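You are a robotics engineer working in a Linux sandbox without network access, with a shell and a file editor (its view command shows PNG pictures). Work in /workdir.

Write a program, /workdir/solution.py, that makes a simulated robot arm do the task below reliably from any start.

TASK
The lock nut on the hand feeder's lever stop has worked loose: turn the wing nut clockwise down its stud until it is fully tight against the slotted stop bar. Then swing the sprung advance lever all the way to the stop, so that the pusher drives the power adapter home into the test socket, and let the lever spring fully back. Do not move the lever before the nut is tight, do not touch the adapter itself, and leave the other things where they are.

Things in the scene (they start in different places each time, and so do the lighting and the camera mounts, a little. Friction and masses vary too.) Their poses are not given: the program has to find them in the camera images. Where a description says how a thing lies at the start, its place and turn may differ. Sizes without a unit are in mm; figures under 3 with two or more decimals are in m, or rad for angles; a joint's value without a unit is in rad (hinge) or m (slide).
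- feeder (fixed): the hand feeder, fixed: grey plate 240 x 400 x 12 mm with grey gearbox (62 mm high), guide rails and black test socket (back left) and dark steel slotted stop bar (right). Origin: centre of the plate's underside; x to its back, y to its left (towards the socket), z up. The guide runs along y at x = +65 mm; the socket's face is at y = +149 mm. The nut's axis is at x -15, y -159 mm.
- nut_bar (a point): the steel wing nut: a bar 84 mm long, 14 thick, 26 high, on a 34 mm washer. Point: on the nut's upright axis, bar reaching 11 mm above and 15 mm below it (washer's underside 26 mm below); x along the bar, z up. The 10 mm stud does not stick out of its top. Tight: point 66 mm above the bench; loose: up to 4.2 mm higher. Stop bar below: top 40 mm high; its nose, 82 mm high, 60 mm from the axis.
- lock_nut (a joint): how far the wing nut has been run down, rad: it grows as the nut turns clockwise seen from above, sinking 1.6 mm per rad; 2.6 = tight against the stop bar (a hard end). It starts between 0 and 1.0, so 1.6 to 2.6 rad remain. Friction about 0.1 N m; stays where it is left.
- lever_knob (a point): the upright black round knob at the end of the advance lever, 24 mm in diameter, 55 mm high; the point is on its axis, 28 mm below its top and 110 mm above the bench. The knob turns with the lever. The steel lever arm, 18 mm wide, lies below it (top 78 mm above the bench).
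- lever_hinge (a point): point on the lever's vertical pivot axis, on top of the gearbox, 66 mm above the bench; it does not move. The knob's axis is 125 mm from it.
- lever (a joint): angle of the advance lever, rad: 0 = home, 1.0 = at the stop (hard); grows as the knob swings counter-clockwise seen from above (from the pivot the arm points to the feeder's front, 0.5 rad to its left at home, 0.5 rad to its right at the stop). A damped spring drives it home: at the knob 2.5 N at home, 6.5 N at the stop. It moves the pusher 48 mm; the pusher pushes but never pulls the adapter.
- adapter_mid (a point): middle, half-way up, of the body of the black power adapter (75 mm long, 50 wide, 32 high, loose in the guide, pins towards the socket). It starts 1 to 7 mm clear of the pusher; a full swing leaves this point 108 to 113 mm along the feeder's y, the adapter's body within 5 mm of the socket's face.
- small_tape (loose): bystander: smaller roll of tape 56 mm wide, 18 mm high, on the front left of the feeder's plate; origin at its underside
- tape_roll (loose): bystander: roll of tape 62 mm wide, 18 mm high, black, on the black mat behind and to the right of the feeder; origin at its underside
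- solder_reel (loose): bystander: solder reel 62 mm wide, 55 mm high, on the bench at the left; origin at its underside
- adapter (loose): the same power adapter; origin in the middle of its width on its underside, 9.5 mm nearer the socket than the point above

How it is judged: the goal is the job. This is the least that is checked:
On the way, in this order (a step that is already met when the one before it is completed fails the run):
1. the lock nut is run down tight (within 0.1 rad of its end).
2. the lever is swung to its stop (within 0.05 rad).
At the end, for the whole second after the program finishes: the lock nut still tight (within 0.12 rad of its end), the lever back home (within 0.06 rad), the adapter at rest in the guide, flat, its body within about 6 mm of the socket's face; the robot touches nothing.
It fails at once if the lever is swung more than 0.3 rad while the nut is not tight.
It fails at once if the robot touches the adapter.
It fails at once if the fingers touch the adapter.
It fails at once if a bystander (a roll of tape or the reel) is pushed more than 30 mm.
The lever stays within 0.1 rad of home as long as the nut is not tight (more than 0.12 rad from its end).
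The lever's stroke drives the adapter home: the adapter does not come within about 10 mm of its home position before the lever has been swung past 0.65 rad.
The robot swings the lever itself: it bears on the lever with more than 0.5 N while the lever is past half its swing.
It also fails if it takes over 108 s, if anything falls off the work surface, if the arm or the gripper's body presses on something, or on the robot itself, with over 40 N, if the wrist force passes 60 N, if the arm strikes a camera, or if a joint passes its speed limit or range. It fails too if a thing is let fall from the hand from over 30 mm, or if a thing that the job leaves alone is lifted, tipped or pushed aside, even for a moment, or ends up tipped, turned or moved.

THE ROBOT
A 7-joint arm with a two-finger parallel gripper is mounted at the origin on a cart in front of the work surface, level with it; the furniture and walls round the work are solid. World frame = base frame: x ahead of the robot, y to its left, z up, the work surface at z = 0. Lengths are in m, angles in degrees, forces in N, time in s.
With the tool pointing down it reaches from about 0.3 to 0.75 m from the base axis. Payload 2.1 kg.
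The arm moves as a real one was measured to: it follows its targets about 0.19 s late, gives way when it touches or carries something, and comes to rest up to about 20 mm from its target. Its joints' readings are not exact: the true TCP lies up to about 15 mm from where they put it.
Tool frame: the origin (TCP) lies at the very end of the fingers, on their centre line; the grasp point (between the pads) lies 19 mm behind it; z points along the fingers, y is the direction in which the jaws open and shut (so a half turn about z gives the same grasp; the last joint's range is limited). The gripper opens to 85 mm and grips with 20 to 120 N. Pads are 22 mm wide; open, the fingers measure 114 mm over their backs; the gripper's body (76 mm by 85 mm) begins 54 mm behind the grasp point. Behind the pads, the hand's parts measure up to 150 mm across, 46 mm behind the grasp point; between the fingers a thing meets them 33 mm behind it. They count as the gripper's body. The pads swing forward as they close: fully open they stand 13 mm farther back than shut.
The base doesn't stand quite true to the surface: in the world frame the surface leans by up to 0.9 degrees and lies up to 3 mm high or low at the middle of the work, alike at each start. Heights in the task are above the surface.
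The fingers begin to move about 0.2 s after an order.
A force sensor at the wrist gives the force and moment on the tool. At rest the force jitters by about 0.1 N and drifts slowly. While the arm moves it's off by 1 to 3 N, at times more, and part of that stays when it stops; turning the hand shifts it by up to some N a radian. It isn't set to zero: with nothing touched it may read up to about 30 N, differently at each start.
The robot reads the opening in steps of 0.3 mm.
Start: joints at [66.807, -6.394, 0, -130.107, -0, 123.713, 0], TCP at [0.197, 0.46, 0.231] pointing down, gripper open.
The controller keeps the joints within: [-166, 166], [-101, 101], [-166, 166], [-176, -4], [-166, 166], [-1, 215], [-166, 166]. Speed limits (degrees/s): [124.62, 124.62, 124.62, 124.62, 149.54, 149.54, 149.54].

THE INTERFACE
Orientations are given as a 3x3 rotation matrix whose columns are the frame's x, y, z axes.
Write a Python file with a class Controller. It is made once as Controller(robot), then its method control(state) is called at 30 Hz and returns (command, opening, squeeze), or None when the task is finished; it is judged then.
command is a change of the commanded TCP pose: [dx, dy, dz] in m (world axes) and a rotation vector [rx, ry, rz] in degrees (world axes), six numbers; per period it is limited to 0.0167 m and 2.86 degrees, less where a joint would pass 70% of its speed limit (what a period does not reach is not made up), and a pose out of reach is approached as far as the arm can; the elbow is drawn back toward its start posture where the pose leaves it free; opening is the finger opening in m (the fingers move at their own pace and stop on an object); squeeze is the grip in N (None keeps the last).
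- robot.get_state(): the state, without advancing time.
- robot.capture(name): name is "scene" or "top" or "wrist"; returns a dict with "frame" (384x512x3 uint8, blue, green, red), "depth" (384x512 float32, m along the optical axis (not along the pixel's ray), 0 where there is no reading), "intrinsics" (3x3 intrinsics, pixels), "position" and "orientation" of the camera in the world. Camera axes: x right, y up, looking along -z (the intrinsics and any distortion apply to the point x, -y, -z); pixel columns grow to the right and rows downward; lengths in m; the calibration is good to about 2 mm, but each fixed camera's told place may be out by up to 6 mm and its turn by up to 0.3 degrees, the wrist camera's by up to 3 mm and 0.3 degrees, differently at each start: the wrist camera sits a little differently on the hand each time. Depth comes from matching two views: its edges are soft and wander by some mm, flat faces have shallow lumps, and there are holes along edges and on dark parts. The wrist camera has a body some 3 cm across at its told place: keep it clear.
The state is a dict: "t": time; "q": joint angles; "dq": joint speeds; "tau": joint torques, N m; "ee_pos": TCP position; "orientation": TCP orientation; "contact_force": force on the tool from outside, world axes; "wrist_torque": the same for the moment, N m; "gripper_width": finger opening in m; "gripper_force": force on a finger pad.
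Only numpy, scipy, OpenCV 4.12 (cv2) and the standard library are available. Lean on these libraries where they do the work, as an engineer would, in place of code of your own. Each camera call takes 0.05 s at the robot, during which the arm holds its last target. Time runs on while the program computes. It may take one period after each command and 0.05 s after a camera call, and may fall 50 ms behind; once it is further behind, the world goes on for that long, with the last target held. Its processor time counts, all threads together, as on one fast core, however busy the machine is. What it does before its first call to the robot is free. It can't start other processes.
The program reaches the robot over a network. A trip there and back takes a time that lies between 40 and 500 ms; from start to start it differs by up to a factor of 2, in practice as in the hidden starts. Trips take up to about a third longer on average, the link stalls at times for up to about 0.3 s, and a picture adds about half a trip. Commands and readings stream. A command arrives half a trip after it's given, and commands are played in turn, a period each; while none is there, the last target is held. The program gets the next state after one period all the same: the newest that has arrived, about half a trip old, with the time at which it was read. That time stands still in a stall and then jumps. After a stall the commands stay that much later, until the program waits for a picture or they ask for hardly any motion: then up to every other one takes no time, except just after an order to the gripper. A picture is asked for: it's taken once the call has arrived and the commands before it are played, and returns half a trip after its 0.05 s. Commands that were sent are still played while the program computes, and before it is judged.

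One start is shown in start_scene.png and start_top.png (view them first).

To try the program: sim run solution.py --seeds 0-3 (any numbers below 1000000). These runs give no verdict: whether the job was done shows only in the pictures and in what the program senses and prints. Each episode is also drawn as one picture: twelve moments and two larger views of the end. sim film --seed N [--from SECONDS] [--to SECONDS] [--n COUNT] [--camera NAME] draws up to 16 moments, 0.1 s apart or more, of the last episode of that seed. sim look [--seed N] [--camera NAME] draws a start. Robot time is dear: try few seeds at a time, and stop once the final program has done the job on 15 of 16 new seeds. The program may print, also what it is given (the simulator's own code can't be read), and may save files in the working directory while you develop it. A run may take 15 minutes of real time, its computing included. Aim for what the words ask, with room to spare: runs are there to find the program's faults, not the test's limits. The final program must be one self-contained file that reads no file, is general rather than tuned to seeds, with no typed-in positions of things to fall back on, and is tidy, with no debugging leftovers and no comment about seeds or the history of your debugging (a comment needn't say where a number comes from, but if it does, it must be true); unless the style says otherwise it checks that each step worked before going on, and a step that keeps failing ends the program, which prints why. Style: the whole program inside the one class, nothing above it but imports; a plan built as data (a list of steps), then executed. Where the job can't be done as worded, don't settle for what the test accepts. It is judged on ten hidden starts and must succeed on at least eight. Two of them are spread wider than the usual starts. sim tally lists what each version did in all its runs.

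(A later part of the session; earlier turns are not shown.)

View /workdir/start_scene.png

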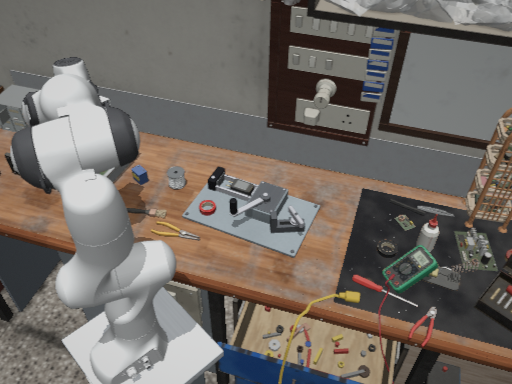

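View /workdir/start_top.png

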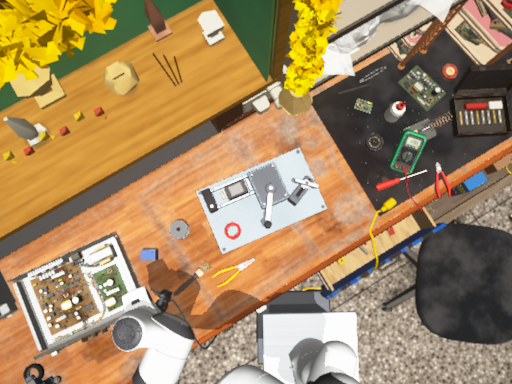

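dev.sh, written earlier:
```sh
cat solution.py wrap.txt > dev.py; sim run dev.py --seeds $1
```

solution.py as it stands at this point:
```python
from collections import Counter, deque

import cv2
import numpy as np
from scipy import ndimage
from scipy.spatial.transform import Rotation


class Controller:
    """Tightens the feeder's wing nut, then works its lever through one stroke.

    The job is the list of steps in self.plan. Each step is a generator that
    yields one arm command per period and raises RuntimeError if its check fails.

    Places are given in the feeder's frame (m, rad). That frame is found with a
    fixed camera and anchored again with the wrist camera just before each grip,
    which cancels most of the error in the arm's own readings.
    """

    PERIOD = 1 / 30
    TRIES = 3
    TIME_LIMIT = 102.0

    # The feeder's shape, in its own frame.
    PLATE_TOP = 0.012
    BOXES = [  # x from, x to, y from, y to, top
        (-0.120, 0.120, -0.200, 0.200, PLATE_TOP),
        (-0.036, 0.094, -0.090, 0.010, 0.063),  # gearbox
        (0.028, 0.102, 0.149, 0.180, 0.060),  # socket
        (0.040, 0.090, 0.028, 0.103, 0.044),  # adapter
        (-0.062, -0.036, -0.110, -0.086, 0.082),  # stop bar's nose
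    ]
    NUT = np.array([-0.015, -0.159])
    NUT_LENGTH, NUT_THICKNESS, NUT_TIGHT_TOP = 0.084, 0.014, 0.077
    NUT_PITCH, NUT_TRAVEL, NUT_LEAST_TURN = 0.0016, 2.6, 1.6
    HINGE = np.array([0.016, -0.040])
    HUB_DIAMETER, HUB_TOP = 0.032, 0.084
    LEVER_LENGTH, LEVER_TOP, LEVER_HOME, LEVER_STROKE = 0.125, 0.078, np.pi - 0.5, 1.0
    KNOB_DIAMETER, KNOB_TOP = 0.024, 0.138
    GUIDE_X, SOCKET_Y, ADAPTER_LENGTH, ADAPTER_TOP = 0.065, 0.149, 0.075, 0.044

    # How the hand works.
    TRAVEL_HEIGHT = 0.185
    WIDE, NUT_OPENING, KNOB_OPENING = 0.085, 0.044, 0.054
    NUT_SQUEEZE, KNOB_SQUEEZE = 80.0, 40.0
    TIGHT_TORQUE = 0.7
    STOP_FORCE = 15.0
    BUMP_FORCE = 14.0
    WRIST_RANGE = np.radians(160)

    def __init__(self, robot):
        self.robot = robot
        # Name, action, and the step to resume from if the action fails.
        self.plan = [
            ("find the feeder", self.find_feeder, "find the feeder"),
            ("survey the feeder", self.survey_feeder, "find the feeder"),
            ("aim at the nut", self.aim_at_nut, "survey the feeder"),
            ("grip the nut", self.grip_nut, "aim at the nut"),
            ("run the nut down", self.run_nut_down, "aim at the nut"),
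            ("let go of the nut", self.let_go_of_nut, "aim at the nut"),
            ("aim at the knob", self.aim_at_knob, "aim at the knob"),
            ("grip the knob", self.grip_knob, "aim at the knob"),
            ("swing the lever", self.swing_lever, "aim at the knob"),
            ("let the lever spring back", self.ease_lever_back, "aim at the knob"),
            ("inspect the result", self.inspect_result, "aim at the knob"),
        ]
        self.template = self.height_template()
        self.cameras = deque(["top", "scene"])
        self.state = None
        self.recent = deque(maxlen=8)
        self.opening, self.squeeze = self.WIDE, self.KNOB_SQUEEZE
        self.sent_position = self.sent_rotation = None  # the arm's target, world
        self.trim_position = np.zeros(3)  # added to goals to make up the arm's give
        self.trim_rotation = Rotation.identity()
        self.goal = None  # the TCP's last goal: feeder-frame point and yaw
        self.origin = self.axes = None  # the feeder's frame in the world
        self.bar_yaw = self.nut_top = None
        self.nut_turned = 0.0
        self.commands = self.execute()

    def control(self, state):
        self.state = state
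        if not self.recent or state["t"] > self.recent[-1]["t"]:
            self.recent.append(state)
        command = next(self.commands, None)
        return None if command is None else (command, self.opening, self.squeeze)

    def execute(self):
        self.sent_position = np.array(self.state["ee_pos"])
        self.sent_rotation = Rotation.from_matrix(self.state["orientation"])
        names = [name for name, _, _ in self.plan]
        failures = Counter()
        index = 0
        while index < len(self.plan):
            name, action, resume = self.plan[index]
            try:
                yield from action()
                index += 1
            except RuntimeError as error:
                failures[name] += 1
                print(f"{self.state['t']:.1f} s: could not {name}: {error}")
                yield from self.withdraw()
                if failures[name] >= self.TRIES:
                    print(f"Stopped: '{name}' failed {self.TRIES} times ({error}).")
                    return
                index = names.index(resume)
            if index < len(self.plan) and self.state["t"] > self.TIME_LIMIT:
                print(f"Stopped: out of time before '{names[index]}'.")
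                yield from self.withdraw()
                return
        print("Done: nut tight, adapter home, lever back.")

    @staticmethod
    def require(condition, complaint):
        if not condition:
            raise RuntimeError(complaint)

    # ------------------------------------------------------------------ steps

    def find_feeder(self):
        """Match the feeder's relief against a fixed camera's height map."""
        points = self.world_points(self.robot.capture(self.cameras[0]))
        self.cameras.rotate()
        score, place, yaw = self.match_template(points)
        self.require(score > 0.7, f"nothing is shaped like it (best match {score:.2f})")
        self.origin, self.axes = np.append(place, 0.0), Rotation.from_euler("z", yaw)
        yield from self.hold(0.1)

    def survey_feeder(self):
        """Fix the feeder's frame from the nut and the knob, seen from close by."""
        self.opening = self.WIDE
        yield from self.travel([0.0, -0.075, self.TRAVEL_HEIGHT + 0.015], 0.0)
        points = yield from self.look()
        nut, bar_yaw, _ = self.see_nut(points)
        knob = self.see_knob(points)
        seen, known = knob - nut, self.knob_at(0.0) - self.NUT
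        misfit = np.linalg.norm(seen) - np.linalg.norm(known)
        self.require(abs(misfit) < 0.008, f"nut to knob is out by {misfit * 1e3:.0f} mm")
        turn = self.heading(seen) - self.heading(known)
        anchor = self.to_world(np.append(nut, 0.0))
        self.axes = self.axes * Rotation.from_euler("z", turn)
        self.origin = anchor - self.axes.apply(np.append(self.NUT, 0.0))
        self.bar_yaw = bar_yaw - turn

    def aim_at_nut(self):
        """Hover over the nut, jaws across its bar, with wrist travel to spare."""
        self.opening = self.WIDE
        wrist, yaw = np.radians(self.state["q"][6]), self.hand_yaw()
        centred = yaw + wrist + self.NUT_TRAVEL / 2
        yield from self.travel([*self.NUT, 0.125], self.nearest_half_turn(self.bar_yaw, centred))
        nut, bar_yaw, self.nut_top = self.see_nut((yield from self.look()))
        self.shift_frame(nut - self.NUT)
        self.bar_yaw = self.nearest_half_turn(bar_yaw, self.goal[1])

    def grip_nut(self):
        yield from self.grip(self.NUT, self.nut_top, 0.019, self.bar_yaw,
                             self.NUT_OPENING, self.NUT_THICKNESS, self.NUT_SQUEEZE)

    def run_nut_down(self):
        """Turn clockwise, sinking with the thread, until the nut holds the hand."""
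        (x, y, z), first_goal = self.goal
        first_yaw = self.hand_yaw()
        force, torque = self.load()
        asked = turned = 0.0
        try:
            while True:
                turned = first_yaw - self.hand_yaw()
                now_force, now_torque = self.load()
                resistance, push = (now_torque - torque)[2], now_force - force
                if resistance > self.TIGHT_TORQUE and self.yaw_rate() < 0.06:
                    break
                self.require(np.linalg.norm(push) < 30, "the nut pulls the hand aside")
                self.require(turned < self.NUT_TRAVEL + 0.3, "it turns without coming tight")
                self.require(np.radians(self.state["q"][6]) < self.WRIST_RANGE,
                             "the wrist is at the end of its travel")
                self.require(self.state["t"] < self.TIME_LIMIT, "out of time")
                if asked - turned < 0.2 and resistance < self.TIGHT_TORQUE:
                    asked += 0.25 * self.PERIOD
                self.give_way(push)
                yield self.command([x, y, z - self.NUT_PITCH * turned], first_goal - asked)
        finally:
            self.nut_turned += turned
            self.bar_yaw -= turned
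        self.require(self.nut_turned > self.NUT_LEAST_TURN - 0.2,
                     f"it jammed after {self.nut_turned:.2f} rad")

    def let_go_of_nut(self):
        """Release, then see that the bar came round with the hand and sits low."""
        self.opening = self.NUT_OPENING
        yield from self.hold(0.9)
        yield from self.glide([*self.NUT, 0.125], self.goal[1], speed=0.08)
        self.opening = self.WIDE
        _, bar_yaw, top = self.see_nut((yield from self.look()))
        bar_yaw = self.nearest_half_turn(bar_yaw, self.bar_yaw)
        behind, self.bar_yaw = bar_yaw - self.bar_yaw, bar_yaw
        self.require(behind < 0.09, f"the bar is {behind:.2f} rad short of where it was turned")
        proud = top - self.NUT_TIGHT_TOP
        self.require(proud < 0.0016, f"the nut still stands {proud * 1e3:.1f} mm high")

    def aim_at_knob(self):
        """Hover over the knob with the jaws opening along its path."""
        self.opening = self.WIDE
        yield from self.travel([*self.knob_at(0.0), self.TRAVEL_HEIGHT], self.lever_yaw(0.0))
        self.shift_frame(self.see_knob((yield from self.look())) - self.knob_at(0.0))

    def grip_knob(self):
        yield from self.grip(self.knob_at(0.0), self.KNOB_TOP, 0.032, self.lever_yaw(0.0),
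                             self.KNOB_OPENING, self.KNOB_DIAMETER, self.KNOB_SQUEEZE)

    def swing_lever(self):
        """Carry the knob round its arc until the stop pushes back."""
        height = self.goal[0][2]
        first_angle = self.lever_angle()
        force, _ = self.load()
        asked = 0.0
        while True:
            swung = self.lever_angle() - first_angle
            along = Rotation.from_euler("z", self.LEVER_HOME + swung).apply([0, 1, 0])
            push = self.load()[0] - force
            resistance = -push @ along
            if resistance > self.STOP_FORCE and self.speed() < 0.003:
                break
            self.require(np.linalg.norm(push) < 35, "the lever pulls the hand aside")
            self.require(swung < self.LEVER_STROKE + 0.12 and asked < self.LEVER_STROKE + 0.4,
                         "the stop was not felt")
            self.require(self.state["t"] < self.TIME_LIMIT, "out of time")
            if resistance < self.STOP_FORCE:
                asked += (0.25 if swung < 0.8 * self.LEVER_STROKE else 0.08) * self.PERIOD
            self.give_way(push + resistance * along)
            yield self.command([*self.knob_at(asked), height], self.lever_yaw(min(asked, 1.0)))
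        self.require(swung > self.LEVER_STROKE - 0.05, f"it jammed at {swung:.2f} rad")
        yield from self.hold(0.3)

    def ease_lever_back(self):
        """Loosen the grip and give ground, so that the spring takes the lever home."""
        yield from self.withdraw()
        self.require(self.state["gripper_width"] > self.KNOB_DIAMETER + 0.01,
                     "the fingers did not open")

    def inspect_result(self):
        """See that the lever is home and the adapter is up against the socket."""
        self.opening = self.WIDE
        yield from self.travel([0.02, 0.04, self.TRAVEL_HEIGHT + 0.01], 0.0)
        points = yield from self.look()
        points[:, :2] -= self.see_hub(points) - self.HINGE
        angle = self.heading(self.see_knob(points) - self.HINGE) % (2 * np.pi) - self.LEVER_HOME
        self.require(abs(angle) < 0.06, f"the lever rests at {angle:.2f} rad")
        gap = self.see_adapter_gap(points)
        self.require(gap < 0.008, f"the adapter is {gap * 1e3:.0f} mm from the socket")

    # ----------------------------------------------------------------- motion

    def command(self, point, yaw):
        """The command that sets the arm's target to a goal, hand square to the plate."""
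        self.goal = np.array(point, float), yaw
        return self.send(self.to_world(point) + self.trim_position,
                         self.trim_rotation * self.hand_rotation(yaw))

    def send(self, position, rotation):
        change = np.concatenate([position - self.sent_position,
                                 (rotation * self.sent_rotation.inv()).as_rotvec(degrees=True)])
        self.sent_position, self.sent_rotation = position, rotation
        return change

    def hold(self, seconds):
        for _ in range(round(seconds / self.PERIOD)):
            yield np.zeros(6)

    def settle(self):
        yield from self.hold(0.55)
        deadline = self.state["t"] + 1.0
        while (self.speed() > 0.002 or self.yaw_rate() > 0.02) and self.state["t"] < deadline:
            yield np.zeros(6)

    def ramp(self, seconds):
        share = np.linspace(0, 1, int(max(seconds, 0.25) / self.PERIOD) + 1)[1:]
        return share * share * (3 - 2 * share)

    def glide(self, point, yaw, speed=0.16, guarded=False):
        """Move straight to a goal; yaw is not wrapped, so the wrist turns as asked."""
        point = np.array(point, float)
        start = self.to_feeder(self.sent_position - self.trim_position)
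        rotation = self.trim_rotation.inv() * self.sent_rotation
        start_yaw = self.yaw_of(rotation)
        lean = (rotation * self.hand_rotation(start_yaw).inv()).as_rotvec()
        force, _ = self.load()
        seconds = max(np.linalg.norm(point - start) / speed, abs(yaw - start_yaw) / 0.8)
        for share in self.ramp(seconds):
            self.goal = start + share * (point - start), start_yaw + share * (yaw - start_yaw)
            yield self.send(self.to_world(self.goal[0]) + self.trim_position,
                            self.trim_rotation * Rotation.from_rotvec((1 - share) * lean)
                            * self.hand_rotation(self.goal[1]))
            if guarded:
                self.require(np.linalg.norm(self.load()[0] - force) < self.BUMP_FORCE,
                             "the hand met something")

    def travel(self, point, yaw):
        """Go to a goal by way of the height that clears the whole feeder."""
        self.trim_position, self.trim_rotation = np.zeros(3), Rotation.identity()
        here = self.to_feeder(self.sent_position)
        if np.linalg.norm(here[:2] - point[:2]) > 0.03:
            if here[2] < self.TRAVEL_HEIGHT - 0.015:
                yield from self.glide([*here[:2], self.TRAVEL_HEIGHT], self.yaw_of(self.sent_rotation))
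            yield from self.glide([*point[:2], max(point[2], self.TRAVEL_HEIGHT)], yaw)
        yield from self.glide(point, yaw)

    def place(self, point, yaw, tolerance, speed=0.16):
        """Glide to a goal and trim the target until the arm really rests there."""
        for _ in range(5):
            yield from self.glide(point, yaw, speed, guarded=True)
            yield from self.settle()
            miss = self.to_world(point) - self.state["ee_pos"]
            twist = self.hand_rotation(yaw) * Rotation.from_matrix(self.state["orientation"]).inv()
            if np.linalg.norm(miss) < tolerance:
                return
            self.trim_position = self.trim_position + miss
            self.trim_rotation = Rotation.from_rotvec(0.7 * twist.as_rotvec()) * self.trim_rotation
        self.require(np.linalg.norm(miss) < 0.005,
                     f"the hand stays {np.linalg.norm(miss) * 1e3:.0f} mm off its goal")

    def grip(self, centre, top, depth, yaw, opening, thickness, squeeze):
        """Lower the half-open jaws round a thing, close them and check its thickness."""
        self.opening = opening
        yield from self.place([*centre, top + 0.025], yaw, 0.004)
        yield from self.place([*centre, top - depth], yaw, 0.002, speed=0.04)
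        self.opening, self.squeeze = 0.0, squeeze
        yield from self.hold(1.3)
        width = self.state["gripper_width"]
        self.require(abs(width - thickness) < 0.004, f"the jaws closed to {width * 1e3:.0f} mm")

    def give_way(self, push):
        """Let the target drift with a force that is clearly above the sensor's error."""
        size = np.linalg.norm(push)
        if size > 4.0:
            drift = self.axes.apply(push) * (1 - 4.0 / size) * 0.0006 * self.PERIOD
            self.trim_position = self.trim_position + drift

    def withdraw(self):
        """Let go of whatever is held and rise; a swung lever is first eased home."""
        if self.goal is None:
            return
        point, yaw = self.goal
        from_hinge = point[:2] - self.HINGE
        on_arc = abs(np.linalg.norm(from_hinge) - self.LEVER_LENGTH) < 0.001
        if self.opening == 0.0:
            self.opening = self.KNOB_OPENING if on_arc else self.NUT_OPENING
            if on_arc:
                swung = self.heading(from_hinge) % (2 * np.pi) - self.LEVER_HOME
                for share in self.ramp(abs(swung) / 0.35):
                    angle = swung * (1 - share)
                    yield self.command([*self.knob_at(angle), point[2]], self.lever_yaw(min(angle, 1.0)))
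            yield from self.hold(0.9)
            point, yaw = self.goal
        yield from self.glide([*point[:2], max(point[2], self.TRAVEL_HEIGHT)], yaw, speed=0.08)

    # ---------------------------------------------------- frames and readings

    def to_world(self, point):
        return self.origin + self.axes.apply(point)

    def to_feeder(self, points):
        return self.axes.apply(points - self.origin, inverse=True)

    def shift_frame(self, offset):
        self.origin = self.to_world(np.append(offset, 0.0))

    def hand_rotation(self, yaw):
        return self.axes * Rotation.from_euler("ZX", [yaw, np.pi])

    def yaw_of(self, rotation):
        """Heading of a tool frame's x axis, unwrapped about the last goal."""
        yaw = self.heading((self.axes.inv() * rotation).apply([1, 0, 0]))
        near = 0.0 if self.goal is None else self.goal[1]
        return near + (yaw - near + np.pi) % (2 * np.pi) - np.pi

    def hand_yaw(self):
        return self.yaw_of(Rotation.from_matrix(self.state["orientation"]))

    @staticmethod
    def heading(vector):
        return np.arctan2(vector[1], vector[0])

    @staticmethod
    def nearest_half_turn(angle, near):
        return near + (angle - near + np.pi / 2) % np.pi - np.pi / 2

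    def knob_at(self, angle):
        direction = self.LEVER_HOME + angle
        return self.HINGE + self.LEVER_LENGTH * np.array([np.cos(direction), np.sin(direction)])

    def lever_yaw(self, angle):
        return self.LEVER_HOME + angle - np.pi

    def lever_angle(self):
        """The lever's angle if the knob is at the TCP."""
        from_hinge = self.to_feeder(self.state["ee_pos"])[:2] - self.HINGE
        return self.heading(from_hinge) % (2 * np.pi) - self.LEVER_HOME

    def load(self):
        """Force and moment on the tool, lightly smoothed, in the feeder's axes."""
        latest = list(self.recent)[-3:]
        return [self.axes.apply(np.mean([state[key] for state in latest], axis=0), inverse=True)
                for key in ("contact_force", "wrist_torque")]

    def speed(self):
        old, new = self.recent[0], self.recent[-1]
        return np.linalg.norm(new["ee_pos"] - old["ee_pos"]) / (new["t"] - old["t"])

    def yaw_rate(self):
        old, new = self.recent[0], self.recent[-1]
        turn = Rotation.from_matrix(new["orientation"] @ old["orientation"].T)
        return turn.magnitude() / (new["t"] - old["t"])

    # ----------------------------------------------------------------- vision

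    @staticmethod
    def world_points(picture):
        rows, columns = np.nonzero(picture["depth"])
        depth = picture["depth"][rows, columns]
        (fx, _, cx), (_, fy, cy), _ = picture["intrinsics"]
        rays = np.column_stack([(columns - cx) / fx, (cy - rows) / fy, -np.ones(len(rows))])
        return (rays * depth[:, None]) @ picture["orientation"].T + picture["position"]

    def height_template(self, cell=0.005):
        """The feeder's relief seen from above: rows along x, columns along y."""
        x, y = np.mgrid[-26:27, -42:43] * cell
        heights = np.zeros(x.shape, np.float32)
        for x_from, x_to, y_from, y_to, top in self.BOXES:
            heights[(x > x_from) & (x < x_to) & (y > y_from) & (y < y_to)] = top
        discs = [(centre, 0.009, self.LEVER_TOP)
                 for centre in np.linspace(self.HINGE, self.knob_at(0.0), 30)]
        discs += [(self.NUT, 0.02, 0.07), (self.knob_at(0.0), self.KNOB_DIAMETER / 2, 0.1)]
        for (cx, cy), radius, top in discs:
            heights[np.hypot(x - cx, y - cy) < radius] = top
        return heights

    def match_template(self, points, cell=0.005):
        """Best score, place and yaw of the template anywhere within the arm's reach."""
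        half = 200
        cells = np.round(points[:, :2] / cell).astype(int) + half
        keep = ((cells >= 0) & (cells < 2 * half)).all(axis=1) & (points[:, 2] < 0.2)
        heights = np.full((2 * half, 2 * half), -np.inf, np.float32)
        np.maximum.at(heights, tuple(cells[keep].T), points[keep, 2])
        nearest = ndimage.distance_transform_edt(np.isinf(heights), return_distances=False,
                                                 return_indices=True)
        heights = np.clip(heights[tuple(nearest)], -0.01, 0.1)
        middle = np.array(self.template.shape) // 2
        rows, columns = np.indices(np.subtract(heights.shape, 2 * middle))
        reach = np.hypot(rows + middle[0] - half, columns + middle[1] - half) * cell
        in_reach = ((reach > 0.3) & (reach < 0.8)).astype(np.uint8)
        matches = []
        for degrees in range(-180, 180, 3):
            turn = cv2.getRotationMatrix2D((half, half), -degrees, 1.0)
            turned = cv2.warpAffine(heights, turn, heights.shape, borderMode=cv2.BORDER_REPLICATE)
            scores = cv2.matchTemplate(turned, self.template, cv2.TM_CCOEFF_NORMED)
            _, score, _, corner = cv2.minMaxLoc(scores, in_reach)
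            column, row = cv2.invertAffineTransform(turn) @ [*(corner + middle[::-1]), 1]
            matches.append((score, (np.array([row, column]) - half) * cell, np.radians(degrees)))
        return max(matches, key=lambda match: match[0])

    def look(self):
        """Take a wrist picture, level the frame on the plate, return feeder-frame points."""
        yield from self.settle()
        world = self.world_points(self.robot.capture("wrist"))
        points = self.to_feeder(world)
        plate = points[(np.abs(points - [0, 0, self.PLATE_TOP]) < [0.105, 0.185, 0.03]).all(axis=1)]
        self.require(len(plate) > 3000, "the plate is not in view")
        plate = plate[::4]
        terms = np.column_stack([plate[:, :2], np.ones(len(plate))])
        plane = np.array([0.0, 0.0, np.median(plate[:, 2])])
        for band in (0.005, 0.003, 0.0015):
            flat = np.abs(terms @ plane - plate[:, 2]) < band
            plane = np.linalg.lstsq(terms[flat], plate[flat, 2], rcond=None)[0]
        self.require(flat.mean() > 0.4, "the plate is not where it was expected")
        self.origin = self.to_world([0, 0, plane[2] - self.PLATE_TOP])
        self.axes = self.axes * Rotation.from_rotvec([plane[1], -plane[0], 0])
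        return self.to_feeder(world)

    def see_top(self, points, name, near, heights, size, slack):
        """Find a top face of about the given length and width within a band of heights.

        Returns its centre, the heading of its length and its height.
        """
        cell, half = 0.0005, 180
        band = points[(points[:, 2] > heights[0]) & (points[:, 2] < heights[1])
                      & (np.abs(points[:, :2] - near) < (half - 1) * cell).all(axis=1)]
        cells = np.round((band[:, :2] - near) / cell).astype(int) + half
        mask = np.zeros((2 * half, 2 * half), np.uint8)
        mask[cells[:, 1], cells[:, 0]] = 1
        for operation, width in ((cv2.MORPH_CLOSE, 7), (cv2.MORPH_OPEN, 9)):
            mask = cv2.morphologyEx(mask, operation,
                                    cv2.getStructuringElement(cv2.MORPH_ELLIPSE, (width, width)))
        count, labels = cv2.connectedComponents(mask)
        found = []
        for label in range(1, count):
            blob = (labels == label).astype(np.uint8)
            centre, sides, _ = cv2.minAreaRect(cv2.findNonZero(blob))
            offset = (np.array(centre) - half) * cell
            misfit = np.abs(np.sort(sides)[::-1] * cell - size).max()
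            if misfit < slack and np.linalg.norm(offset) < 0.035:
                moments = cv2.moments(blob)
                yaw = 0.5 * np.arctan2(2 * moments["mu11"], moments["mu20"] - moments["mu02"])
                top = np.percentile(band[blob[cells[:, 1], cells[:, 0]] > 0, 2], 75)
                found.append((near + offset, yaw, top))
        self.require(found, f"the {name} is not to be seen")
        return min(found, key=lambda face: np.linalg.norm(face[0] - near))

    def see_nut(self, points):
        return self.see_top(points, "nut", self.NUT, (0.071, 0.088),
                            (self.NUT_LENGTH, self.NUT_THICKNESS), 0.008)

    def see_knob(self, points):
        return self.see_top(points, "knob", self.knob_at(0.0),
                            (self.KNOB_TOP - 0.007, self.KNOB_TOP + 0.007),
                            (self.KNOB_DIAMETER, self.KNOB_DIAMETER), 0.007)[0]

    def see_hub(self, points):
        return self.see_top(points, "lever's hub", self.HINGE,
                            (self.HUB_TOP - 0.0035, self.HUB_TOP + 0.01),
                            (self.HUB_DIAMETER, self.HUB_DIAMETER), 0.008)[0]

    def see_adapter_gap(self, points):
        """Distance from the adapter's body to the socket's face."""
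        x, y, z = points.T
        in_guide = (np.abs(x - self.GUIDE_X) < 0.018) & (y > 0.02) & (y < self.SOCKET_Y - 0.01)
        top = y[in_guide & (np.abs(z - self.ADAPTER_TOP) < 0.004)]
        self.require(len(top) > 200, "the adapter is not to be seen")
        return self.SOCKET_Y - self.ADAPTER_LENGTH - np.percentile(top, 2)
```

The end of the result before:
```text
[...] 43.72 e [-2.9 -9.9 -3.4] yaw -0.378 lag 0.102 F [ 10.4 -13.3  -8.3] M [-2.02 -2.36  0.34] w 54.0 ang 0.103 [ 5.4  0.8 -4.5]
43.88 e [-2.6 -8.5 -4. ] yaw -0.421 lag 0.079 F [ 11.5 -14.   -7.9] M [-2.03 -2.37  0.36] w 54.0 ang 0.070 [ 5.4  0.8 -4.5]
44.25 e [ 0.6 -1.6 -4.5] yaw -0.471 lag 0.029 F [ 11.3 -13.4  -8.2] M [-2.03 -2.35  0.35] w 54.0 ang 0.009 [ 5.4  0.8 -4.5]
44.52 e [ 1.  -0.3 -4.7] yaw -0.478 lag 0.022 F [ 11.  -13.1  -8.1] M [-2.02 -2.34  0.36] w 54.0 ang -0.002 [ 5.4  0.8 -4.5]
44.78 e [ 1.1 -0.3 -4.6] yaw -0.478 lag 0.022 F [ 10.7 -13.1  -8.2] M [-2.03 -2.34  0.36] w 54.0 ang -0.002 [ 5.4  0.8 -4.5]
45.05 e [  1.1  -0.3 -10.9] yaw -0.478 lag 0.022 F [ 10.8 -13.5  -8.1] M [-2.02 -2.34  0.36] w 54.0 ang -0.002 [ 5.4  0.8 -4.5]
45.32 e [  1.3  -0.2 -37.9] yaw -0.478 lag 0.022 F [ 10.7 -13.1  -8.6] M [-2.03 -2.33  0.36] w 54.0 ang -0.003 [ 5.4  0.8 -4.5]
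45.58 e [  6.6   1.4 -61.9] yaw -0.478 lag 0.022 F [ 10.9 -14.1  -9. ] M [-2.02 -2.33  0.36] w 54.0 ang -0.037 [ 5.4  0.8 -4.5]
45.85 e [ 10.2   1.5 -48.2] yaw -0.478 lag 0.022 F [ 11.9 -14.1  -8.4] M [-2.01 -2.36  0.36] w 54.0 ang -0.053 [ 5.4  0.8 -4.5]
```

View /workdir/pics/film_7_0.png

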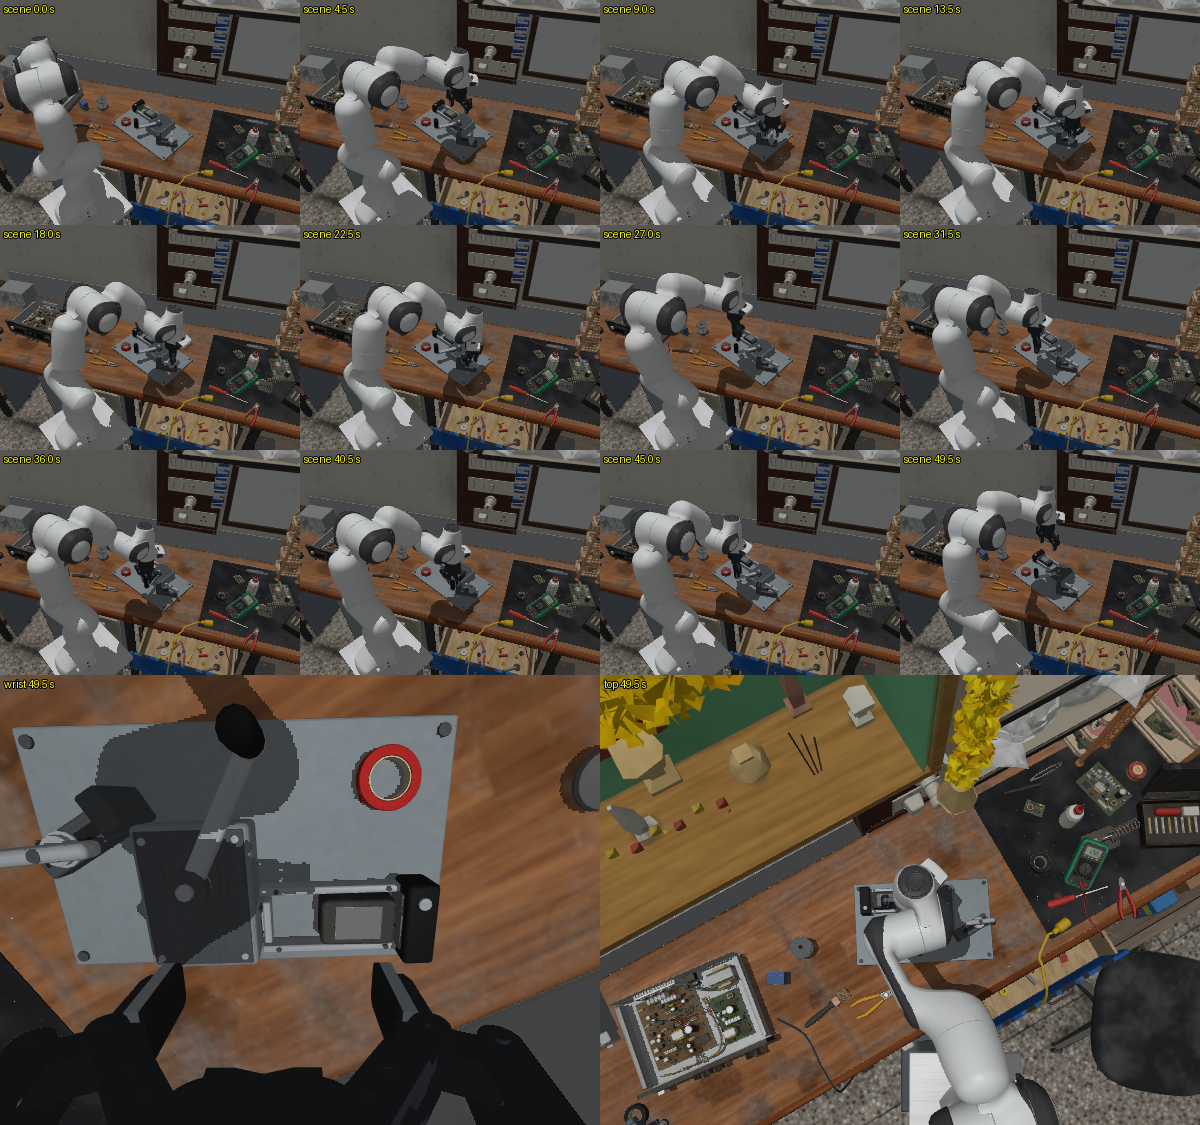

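```bash
cd /workdir; python3 - <<'E'
import re
s=open('solution.py').read()
def rep(a,b):
    global s
    assert s.count(a)==1,a
    s=s.replace(a,b)
def between(a,b,new):
    global s
    i=s.index(a);j=s.index(b,i);s=s[:i]+new+s[j:]
rep("TIME_LIMIT = 102.0","TIME_LIMIT = 100.0")
rep("STOP_FORCE = 15.0\n    BUMP_FORCE = 14.0","STOP_FORCE = 17.0\n    BUMP_FORCE = 10.0")
rep("""        self.bar_yaw = self.nut_top = None
""","""        self.holding = None
        self.free_force = self.free_torque = None  # the sensor's reading with an empty hand
        self.bar_yaw = self.nut_top = None
""")
rep("nut, bar_yaw, _ = self.see_nut(points)","nut, bar_yaw, self.nut_top = self.see_nut(points)")
between("        wrist, yaw = np.radians","        nut, bar_yaw, self.nut_top = self.see_nut((yield",
"""        to_go = np.clip((self.nut_top - self.NUT_TIGHT_TOP) / self.NUT_PITCH, 0, self.NUT_TRAVEL)
        base_turn = self.heading(self.to_world([*self.NUT, 0])) - self.heading(self.state["ee_pos"])
        mid_wrist = self.hand_yaw() + np.radians(self.state["q"][6]) + base_turn
        yaw = self.nearest_half_turn(self.bar_yaw, mid_wrist + to_go / 2)
        yield from self.travel([*self.NUT, self.NUT_VIEW_HEIGHT], yaw)
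""")
rep("    TRAVEL_HEIGHT = 0.185\n","    TRAVEL_HEIGHT, SURVEY_HEIGHT, NUT_VIEW_HEIGHT = 0.185, 0.2, 0.125\n")
rep("self.TRAVEL_HEIGHT + 0.015], 0.0","self.SURVEY_HEIGHT], 0.0")
rep("self.TRAVEL_HEIGHT + 0.01], 0.0","self.SURVEY_HEIGHT], 0.0")
between("    def grip_nut","    def aim_at_knob",'''    def grip_nut(self):
        yield from self.lower_jaws(self.NUT, self.nut_top, 0.019, self.bar_yaw, self.NUT_OPENING)
        yield from self.close_jaws("nut", self.NUT_THICKNESS, self.NUT_SQUEEZE)

    def run_nut_down(self):
        """Turn clockwise, sinking with the thread, until the nut holds the hand."""
        height, first_goal = self.goal[0][2], self.goal[1]
        first_yaw, turned_before = self.hand_yaw(), self.nut_turned
        asked = 0.0
        while True:
            turned = first_yaw - self.hand_yaw()
            force, torque = self.contact()
            if torque[2] < self.TIGHT_TORQUE:
                # Beyond this torque the pads twist and the nut no longer follows.
                self.bar_yaw, self.nut_turned = first_yaw - turned, turned_before + turned
                if asked - turned < 0.2:
                    asked += 0.25 * self.PERIOD
            elif self.yaw_rate() < 0.06:
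                break
            self.require(np.linalg.norm(force) < 30, "the nut pulls the hand aside")
            self.require(turned < self.NUT_TRAVEL + 0.3, "it turns without coming tight")
            self.require(np.radians(self.state["q"][6]) < self.WRIST_RANGE,
                         "the wrist is at the end of its travel")
            self.require(self.state["t"] < self.TIME_LIMIT, "out of time")
            yield self.command([*self.NUT, height - self.NUT_PITCH * turned], first_goal - asked)
        self.require(self.nut_turned > self.NUT_LEAST_TURN - 0.3,
                     f"it jammed after {self.nut_turned:.2f} rad")

    def let_go_of_nut(self):
        """Release, then see that the bar came round with the hand and sits low."""
        yield from self.open_jaws(self.NUT_OPENING)
        yield from self.rise(self.NUT_VIEW_HEIGHT)
        yield from self.open_jaws(self.WIDE)
        _, bar_yaw, self.nut_top = self.see_nut((yield from self.look()))
        bar_yaw = self.nearest_half_turn(bar_yaw, self.bar_yaw)
        short, self.bar_yaw = bar_yaw - self.bar_yaw, bar_yaw
        self.require(short < 0.09, f"the bar is {short:.2f} rad short of where it was turned")
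        proud = self.nut_top - self.NUT_TIGHT_TOP
        self.require(proud < 0.0015, f"the nut still stands {proud * 1e3:.1f} mm high")

''')
between("    def grip_knob","    def inspect_result",'''    def grip_knob(self):
        yield from self.lower_jaws(self.knob_at(0.0), self.KNOB_TOP, 0.032, self.lever_yaw(0.0),
                                   self.KNOB_OPENING)
        yield from self.close_jaws("knob", self.KNOB_DIAMETER, self.KNOB_SQUEEZE)

    def swing_lever(self):
        """Carry the knob round its arc until the stop pushes back."""
        first_angle = self.lever_angle(self.to_feeder(self.state["ee_pos"]))
        asked = 0.0
        while True:
            swung = self.lever_angle(self.to_feeder(self.state["ee_pos"])) - first_angle
            force, _ = self.contact()
            along = Rotation.from_euler("z", self.LEVER_HOME + swung).apply([0, 1, 0])
            if -force @ along < self.STOP_FORCE:
                asked += (0.25 if swung < 0.85 * self.LEVER_STROKE else 0.1) * self.PERIOD
            elif self.speed() < 0.003:
                break
            self.require(np.linalg.norm(force) < 35, "the lever pulls the hand aside")
            self.require(swung < self.LEVER_STROKE + 0.15 and asked < self.LEVER_STROKE + 0.5,
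                         "the stop was not felt")
            self.require(self.state["t"] < self.TIME_LIMIT, "out of time")
            yield self.command_on_arc(asked)
        self.require(swung > self.LEVER_STROKE - 0.05, f"it jammed at {swung:.2f} rad")
        yield from self.hold(0.3)

    def ease_lever_back(self):
        """Unload the stop, let go and give ground, so that the spring takes the lever home."""
        reached = min(self.lever_angle(self.to_feeder(self.state["ee_pos"])), self.LEVER_STROKE)
        yield from self.follow_arc(reached)
        yield from self.open_jaws(self.KNOB_OPENING)
        yield from self.follow_arc(0.0)
        yield from self.settle()
        yield from self.rise(self.TRAVEL_HEIGHT)

''')
rep("angle = self.heading(self.see_knob(points) - self.HINGE) % (2 * np.pi) - self.LEVER_HOME","angle = self.lever_angle(self.see_knob(points))")
rep("self.hold(0.55)","self.hold(0.7)")
rep("def glide(self, point, yaw, speed=0.16, guarded=False):","def glide(self, point, yaw, speed=0.16):")
rep("        force, _ = self.load()\n        seconds = max","        seconds = max")
rep("""            if guarded:
                self.require(np.linalg.norm(self.load()[0] - force) < self.BUMP_FORCE,
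                             "the hand met something")
""","")
rep("    def ramp(self, seconds):\n","    def ramp(self, seconds):\n        \"\"\"Shares of a move, one for each period, that start and end gently.\"\"\"\n")
between("    def travel(","    # ---------------------------------------------------- frames",'''    def rise(self, height):
        point, yaw = self.goal
        if point[2] < height:
            yield from self.glide([*point[:2], height], yaw, speed=0.08)

    def travel(self, point, yaw):
        """Go to a goal by way of the height that clears the whole feeder."""
        if np.linalg.norm(self.to_feeder(self.sent_position)[:2] - point[:2]) > 0.03:
            if self.goal is not None:
                yield from self.rise(self.TRAVEL_HEIGHT)
            self.clear_trim()
            yield from self.glide([*point[:2], max(point[2], self.TRAVEL_HEIGHT)], yaw)
        self.clear_trim()
        yield from self.glide(point, yaw)

    def clear_trim(self):
        self.trim_position, self.trim_rotation = np.zeros(3), Rotation.identity()

    def place(self, point, yaw, tolerance, speed):
        """Glide to a goal and trim the target until the arm really rests there."""
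        for _ in range(5):
            for command in chain(self.glide(point, yaw, speed), self.settle()):
                yield command
                self.require(np.linalg.norm(self.contact()[0]) < self.BUMP_FORCE,
                             "the hand met something")
            miss = self.to_world(point) - self.state["ee_pos"]
            if np.linalg.norm(miss) < tolerance:
                return
            twist = self.hand_rotation(yaw) * Rotation.from_matrix(self.state["orientation"]).inv()
            self.trim_position = self.trim_position + 0.9 * miss
            self.trim_rotation = Rotation.from_rotvec(0.7 * twist.as_rotvec()) * self.trim_rotation
        self.require(np.linalg.norm(miss) < 0.005,
                     f"the hand stays {np.linalg.norm(miss) * 1e3:.0f} mm off its goal")

    def command_on_arc(self, angle):
        return self.command([*self.knob_at(angle), self.goal[0][2]],
                            self.lever_yaw(min(angle, self.LEVER_STROKE)))

    def follow_arc(self, angle):
        start = self.lever_angle(self.goal[0])
        for share in self.ramp(abs(angle - start) / 0.35):
            yield self.command_on_arc(start + share * (angle - start))

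    def lower_jaws(self, centre, top, depth, yaw, opening):
        """Centre the half-open jaws above a thing and lower them round it."""
        self.opening = opening
        self.free_force, self.free_torque = self.sensor()
        yield from self.place([*centre, top + 0.025], yaw, 0.004, speed=0.08)
        yield from self.place([*centre, top - depth], yaw, 0.002, speed=0.04)
        self.free_force, self.free_torque = self.sensor()

    def close_jaws(self, name, thickness, squeeze):
        self.holding, self.opening, self.squeeze = name, 0.0, squeeze
        width = yield from self.await_width(thickness)
        self.require(abs(width - thickness) < 0.004, f"the jaws closed to {width * 1e3:.0f} mm")

    def open_jaws(self, opening):
        self.holding, self.opening = None, opening
        width = yield from self.await_width(opening)
        self.require(width > opening - 0.004, f"the jaws opened only to {width * 1e3:.0f} mm")

    def await_width(self, width):
        """Wait a while for the jaws to rest near a width; return the width they have."""
        deadline = self.state["t"] + 2.5
        while self.state["t"] < deadline and any(abs(state["gripper_width"] - width) >= 0.004
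                                                 for state in self.recent):
            yield np.zeros(6)
        return self.state["gripper_width"]

    def withdraw(self):
        """Let go of whatever is held and rise clear of the feeder."""
        try:
            if self.holding == "knob":
                yield from self.ease_lever_back()
            elif self.holding == "nut":
                yield from self.open_jaws(self.NUT_OPENING)
            if self.goal is not None:
                yield from self.rise(self.TRAVEL_HEIGHT)
        except RuntimeError as error:
            print(f"Could not withdraw: {error}")
            return False
        return True

''')
between("                yield from self.withdraw()\n                if failures","        print(\"Done",'''                if not (yield from self.withdraw()) or failures[name] >= self.TRIES:
                    print(f"Stopped after {failures[name]} failed tries to {name}: {error}.")
                    return
                index = names.index(resume)
            if index < len(self.plan) and self.state["t"] > self.TIME_LIMIT:
                print(f"Stopped: no time left to {names[index]}.")
                yield from self.withdraw()
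                return
''')
between("    def lever_angle","    def speed",'''    def lever_angle(self, knob):
        """The lever's angle when its knob is at the given point."""
        return self.heading(knob[:2] - self.HINGE) % (2 * np.pi) - self.LEVER_HOME

    def sensor(self):
        """The wrist sensor's force and moment, lightly smoothed, in the feeder's axes."""
        latest = list(self.recent)[-3:]
        return [self.axes.apply(np.mean([state[key] for state in latest], axis=0), inverse=True)
                for key in ("contact_force", "wrist_torque")]

    def contact(self):
        force, torque = self.sensor()
        return force - self.free_force, torque - self.free_torque

''')
rep("from collections import Counter, deque\n","from collections import Counter, deque\nfrom itertools import chain\n")
rep("np.linalg.norm(offset) < 0.035","np.linalg.norm(offset) < 0.04")
open('solution.py','w').write(s)
w=open('wrap.txt').read()
w=w.replace("s.lever_angle()","s.lever_angle(s.to_feeder(st['ee_pos']))")
w=w.replace("if 'nut' in n else","+' M %.2f'%(s.contact()[1][2] if s.free_force is not None else 0) if 'nut' in n else")
open('wrap.txt','w').write(w)
E
sh dev.sh 1-4
```

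```text
seed 1: ran (52.73 s, 1.54 s of it while the program computed)
  peaks (forces smoothed over 0.04 s; joint_speed as a share of its limit): {'wrist_N': 21.95, 'joint_speed': 0.53}
  printed:
       match [0.855 0.61  0.118 0.419]
      1.4 find the feeder             
          see nut [  6.8 -20.6] yaw 0.825 top 80.7
          see knob [  9.2 -19.8] yaw -1.425 top 137.0
      6.5 survey the feeder          miss [ -5.8  19.6 -14.1] trim [0. 0. 0.] q7 -22 w 85.0 
          see nut [0.5 0.6] yaw 0.841 top 80.9
      9.0 aim at the nut             miss [-2.6  2.7 -5.8] trim [0. 0. 0.] q7 -75 w 85.0 turned 0.00 bar 0.841 M 0.00
     13.8 grip the nut               miss [-1.2  1.9 -0.3] trim [ 1.8 -1.7  1.1] q7 -75 w 12.3 turned 0.00 bar 0.841 M 0.04
     24.4 run the nut down           miss [-1.3  2.5  0. ] trim [ 1.8 -1.7  1.1] q7 63 w 12.3 turned 2.37 bar -1.532 M 1.56
          see nut [-3.   1.6] yaw -1.499 top 77.2
     27.6 let go of the nut          miss [ 5.  -4.3 -4.4] trim [ 1.8 -1.7  1.1] q7 67 w 85.0 turned 2.37 bar -1.499 M 0.09
          see knob [-1.5 -0.5] yaw -0.316 top 137.0
     31.0 aim at the knob            miss [ 5.8  0.3 -6.3] trim [0. 0. 0.] q7 17 w 85.0 ang -0.025
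     35.2 grip the knob              miss [-0.2  1.1  1.2] trim [0. 0. 0.] q7 17 w 22.8 ang -0.007
     43.0 swing the lever            miss [-24.2  34.1  -0.7] trim [0. 0. 0.] q7 -53 w 22.8 ang 0.998
     49.2 let the lever spring back  miss [  5.3  -1.4 -32.1] trim [0. 0. 0.] q7 14 w 54.0 ang -0.011
          see lever's hub [0.5 2.5] yaw -1.116 top 83.6
          see knob [ 0.6 -0.6] yaw 0.517 top 136.9
          gap 0.1
     50.9 inspect the result         miss [ 2.1  2.1 -3.3] trim [0. 0. 0.] q7 -8 w 85.0 
    Done: nut tight, adapter home, lever back.
seed 2: ran (52.63 s, 1.75 s of it while the program computed)
  peaks (forces smoothed over 0.04 s; joint_speed as a share of its limit): {'wrist_N': 20.85, 'joint_speed': 0.54}
  printed:
       match [0.86  0.575 0.126 0.105]
      1.8 find the feeder             
          see nut [  1.7 -11.8] yaw 0.864 top 81.0
          see knob [10.2 -8.1] yaw -0.656 top 137.2
      6.2 survey the feeder          miss [ -4.7  10.3 -11.9] trim [0. 0. 0.] q7 -2 w 85.0 
          see nut [-1.6 -0. ] yaw 0.914 top 81.2
      8.6 aim at the nut             miss [-1.7  1.6 -5.9] trim [0. 0. 0.] q7 -60 w 85.0 turned 0.00 bar 0.914 M 0.00
     13.2 grip the nut               miss [0.6 0.5 0.2] trim [ 1.7 -1.6  0.5] q7 -60 w 12.3 turned 0.00 bar 0.914 M -0.05
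     24.2 run the nut down           miss [-0.5 -2.2  0.5] trim [ 1.7 -1.6  0.5] q7 83 w 12.3 turned 2.44 bar -1.522 M 1.76
          see nut [ 1.2 -2.5] yaw -1.488 top 77.3
     27.6 let go of the nut          miss [ 6.2 -1.8 -4.8] trim [ 1.7 -1.6  0.5] q7 88 w 85.0 turned 2.44 bar -1.488 M 0.13
          see knob [0.8 0.9] yaw -0.412 top 137.2
     31.1 aim at the knob            miss [ 3.8  1.5 -6.2] trim [0. 0. 0.] q7 42 w 85.0 ang -0.025
     35.3 grip the knob              miss [-2.1 -1.8  1.3] trim [0. 0. 0.] q7 42 w 23.1 ang 0.020
     43.0 swing the lever            miss [-25.3  31.6   0.6] trim [0. 0. 0.] q7 -31 w 23.1 ang 1.018
     49.3 let the lever spring back  miss [  5.3   0.7 -26.3] trim [0. 0. 0.] q7 40 w 54.0 ang -0.026
          see lever's hub [-1.   2.8] yaw -0.482 top 85.0
          see knob [ 0.7 -1.1] yaw 0.780 top 137.3
          gap -0.1
     51.0 inspect the result         miss [ 0.9  3.2 -2.7] trim [0. 0. 0.] q7 13 w 85.0 
    Done: nut tight, adapter home, lever back.
seed 3: ran (52.59 s, 1.72 s of it while the program computed)
  peaks (forces smoothed over 0.04 s; joint_speed as a share of its limit): {'wrist_N': 20.53, 'joint_speed': 0.54}
  printed:
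       match [0.862 0.512 0.156 0.314]
      1.6 find the feeder             
          see nut [ 6.4 -6.2] yaw 0.754 top 80.6
          see knob [16.  -3.4] yaw -1.491 top 137.0
      5.6 survey the feeder          miss [-14.5   3.5 -12.6] trim [0. 0. 0.] q7 -8 w 85.0 
          see nut [-1.2 -1.5] yaw 0.808 top 80.9
      7.9 aim at the nut             miss [-2.8  1.1 -5.1] trim [0. 0. 0.] q7 -61 w 85.0 turned 0.00 bar 0.808 M 0.00
     12.9 grip the nut               miss [0.6 1.7 0.5] trim [ 2.  -0.4  0.3] q7 -62 w 12.0 turned 0.00 bar 0.808 M -0.01
     23.4 run the nut down           miss [0.5 2.4 0.8] trim [ 2.  -0.4  0.3] q7 76 w 12.0 turned 2.34 bar -1.541 M 1.62
          see nut [1.2 2.2] yaw -1.498 top 77.2
     26.6 let go of the nut          miss [ 5.3 -1.3 -4.7] trim [ 2.  -0.4  0.3] q7 80 w 85.0 turned 2.34 bar -1.498 M 0.07
          see knob [0.8 3.2] yaw -0.536 top 136.9
     30.5 aim at the knob            miss [ 5.2 -3.4 -5.6] trim [0. 0. 0.] q7 34 w 85.0 ang 0.004
     35.5 grip the knob              miss [-0.1 -0.4  0.9] trim [ 1.3 -0.  -1.5] q7 34 w 23.1 ang 0.003
     43.1 swing the lever            miss [-21.9  28.9  -0.3] trim [ 1.3 -0.  -1.5] q7 -40 w 22.8 ang 1.020
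     49.3 let the lever spring back  miss [  6.4  -1.3 -33. ] trim [ 1.3 -0.  -1.5] q7 32 w 54.0 ang -0.016
          see lever's hub [-1.   1.5] yaw -0.996 top 84.6
          see knob [1.5 0. ] yaw 1.002 top 137.1
          gap 0.5
     51.0 inspect the result         miss [ 1.9  2.9 -3.3] trim [0. 0. 0.] q7 7 w 85.0 
    Done: nut tight, adapter home, lever back.
seed 4: ran (51.67 s, 2.01 s of it while the program computed)
  peaks (forces smoothed over 0.04 s; joint_speed as a share of its limit): {'wrist_N': 22.47, 'joint_speed': 0.58}
  printed:
       match [0.87  0.552 0.103 0.105]
      2.0 find the feeder             
          see nut [ 9.2 -9.1] yaw 0.457 top 80.1
          see knob [17.8 -6.9] yaw 0.157 top 136.9
      6.5 survey the feeder          miss [-14.3   6.1 -10. ] trim [0. 0. 0.] q7 -3 w 85.0 
          see nut [-0.4 -0.3] yaw 0.487 top 80.3
      8.8 aim at the nut             miss [-3.2 -0.7 -5.4] trim [0. 0. 0.] q7 -38 w 85.0 turned 0.00 bar 0.487 M 0.00
     12.7 grip the nut               miss [-0.9  0.5 -0. ] trim [0. 0. 0.] q7 -38 w 12.3 turned 0.00 bar 0.487 M 0.03
     21.8 run the nut down           miss [0.5 2.6 0.2] trim [0. 0. 0.] q7 81 w 12.3 turned 2.02 bar -1.529 M 1.64
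          see nut [1.1 1.9] yaw -1.491 top 77.1
     25.1 let go of the nut          miss [ 3.8 -0.1 -5. ] trim [0. 0. 0.] q7 85 w 85.0 turned 2.02 bar -1.491 M 0.24
          see knob [-2.   2.1] yaw -1.152 top 136.8
     28.8 aim at the knob            miss [ 5.9 -0.5 -5.7] trim [0. 0. 0.] q7 40 w 85.0 ang -0.020
     33.9 grip the knob              miss [0.5 0.4 0.6] trim [ 1.4 -1.  -1.2] q7 40 w 23.1 ang -0.004
     41.8 swing the lever            miss [-25.3  32.5  -0.5] trim [ 1.4 -1.  -1.2] q7 -33 w 23.1 ang 1.029
     48.3 let the lever spring back  miss [  6.5  -0.7 -37.1] trim [ 1.4 -1.  -1.2] q7 38 w 54.0 ang -0.021
          see lever's hub [1.4 1.7] yaw -0.722 top 84.3
          see knob [ 1.  -0.5] yaw 0.972 top 136.8
          gap -0.0
     50.0 inspect the result         miss [ 1.4  3.  -3. ] trim [0. 0. 0.] q7 12 w 85.0 
    Done: nut tight, adapter home, lever back.
seed 1 drawn, picture: /workdir/pics/film_11_1.png
seed 2 drawn, picture: /workdir/pics/film_11_2.png
seed 3 drawn, picture: /workdir/pics/film_11_3.png
seed 4 drawn, picture: /workdir/pics/film_11_4.png
4 run
```

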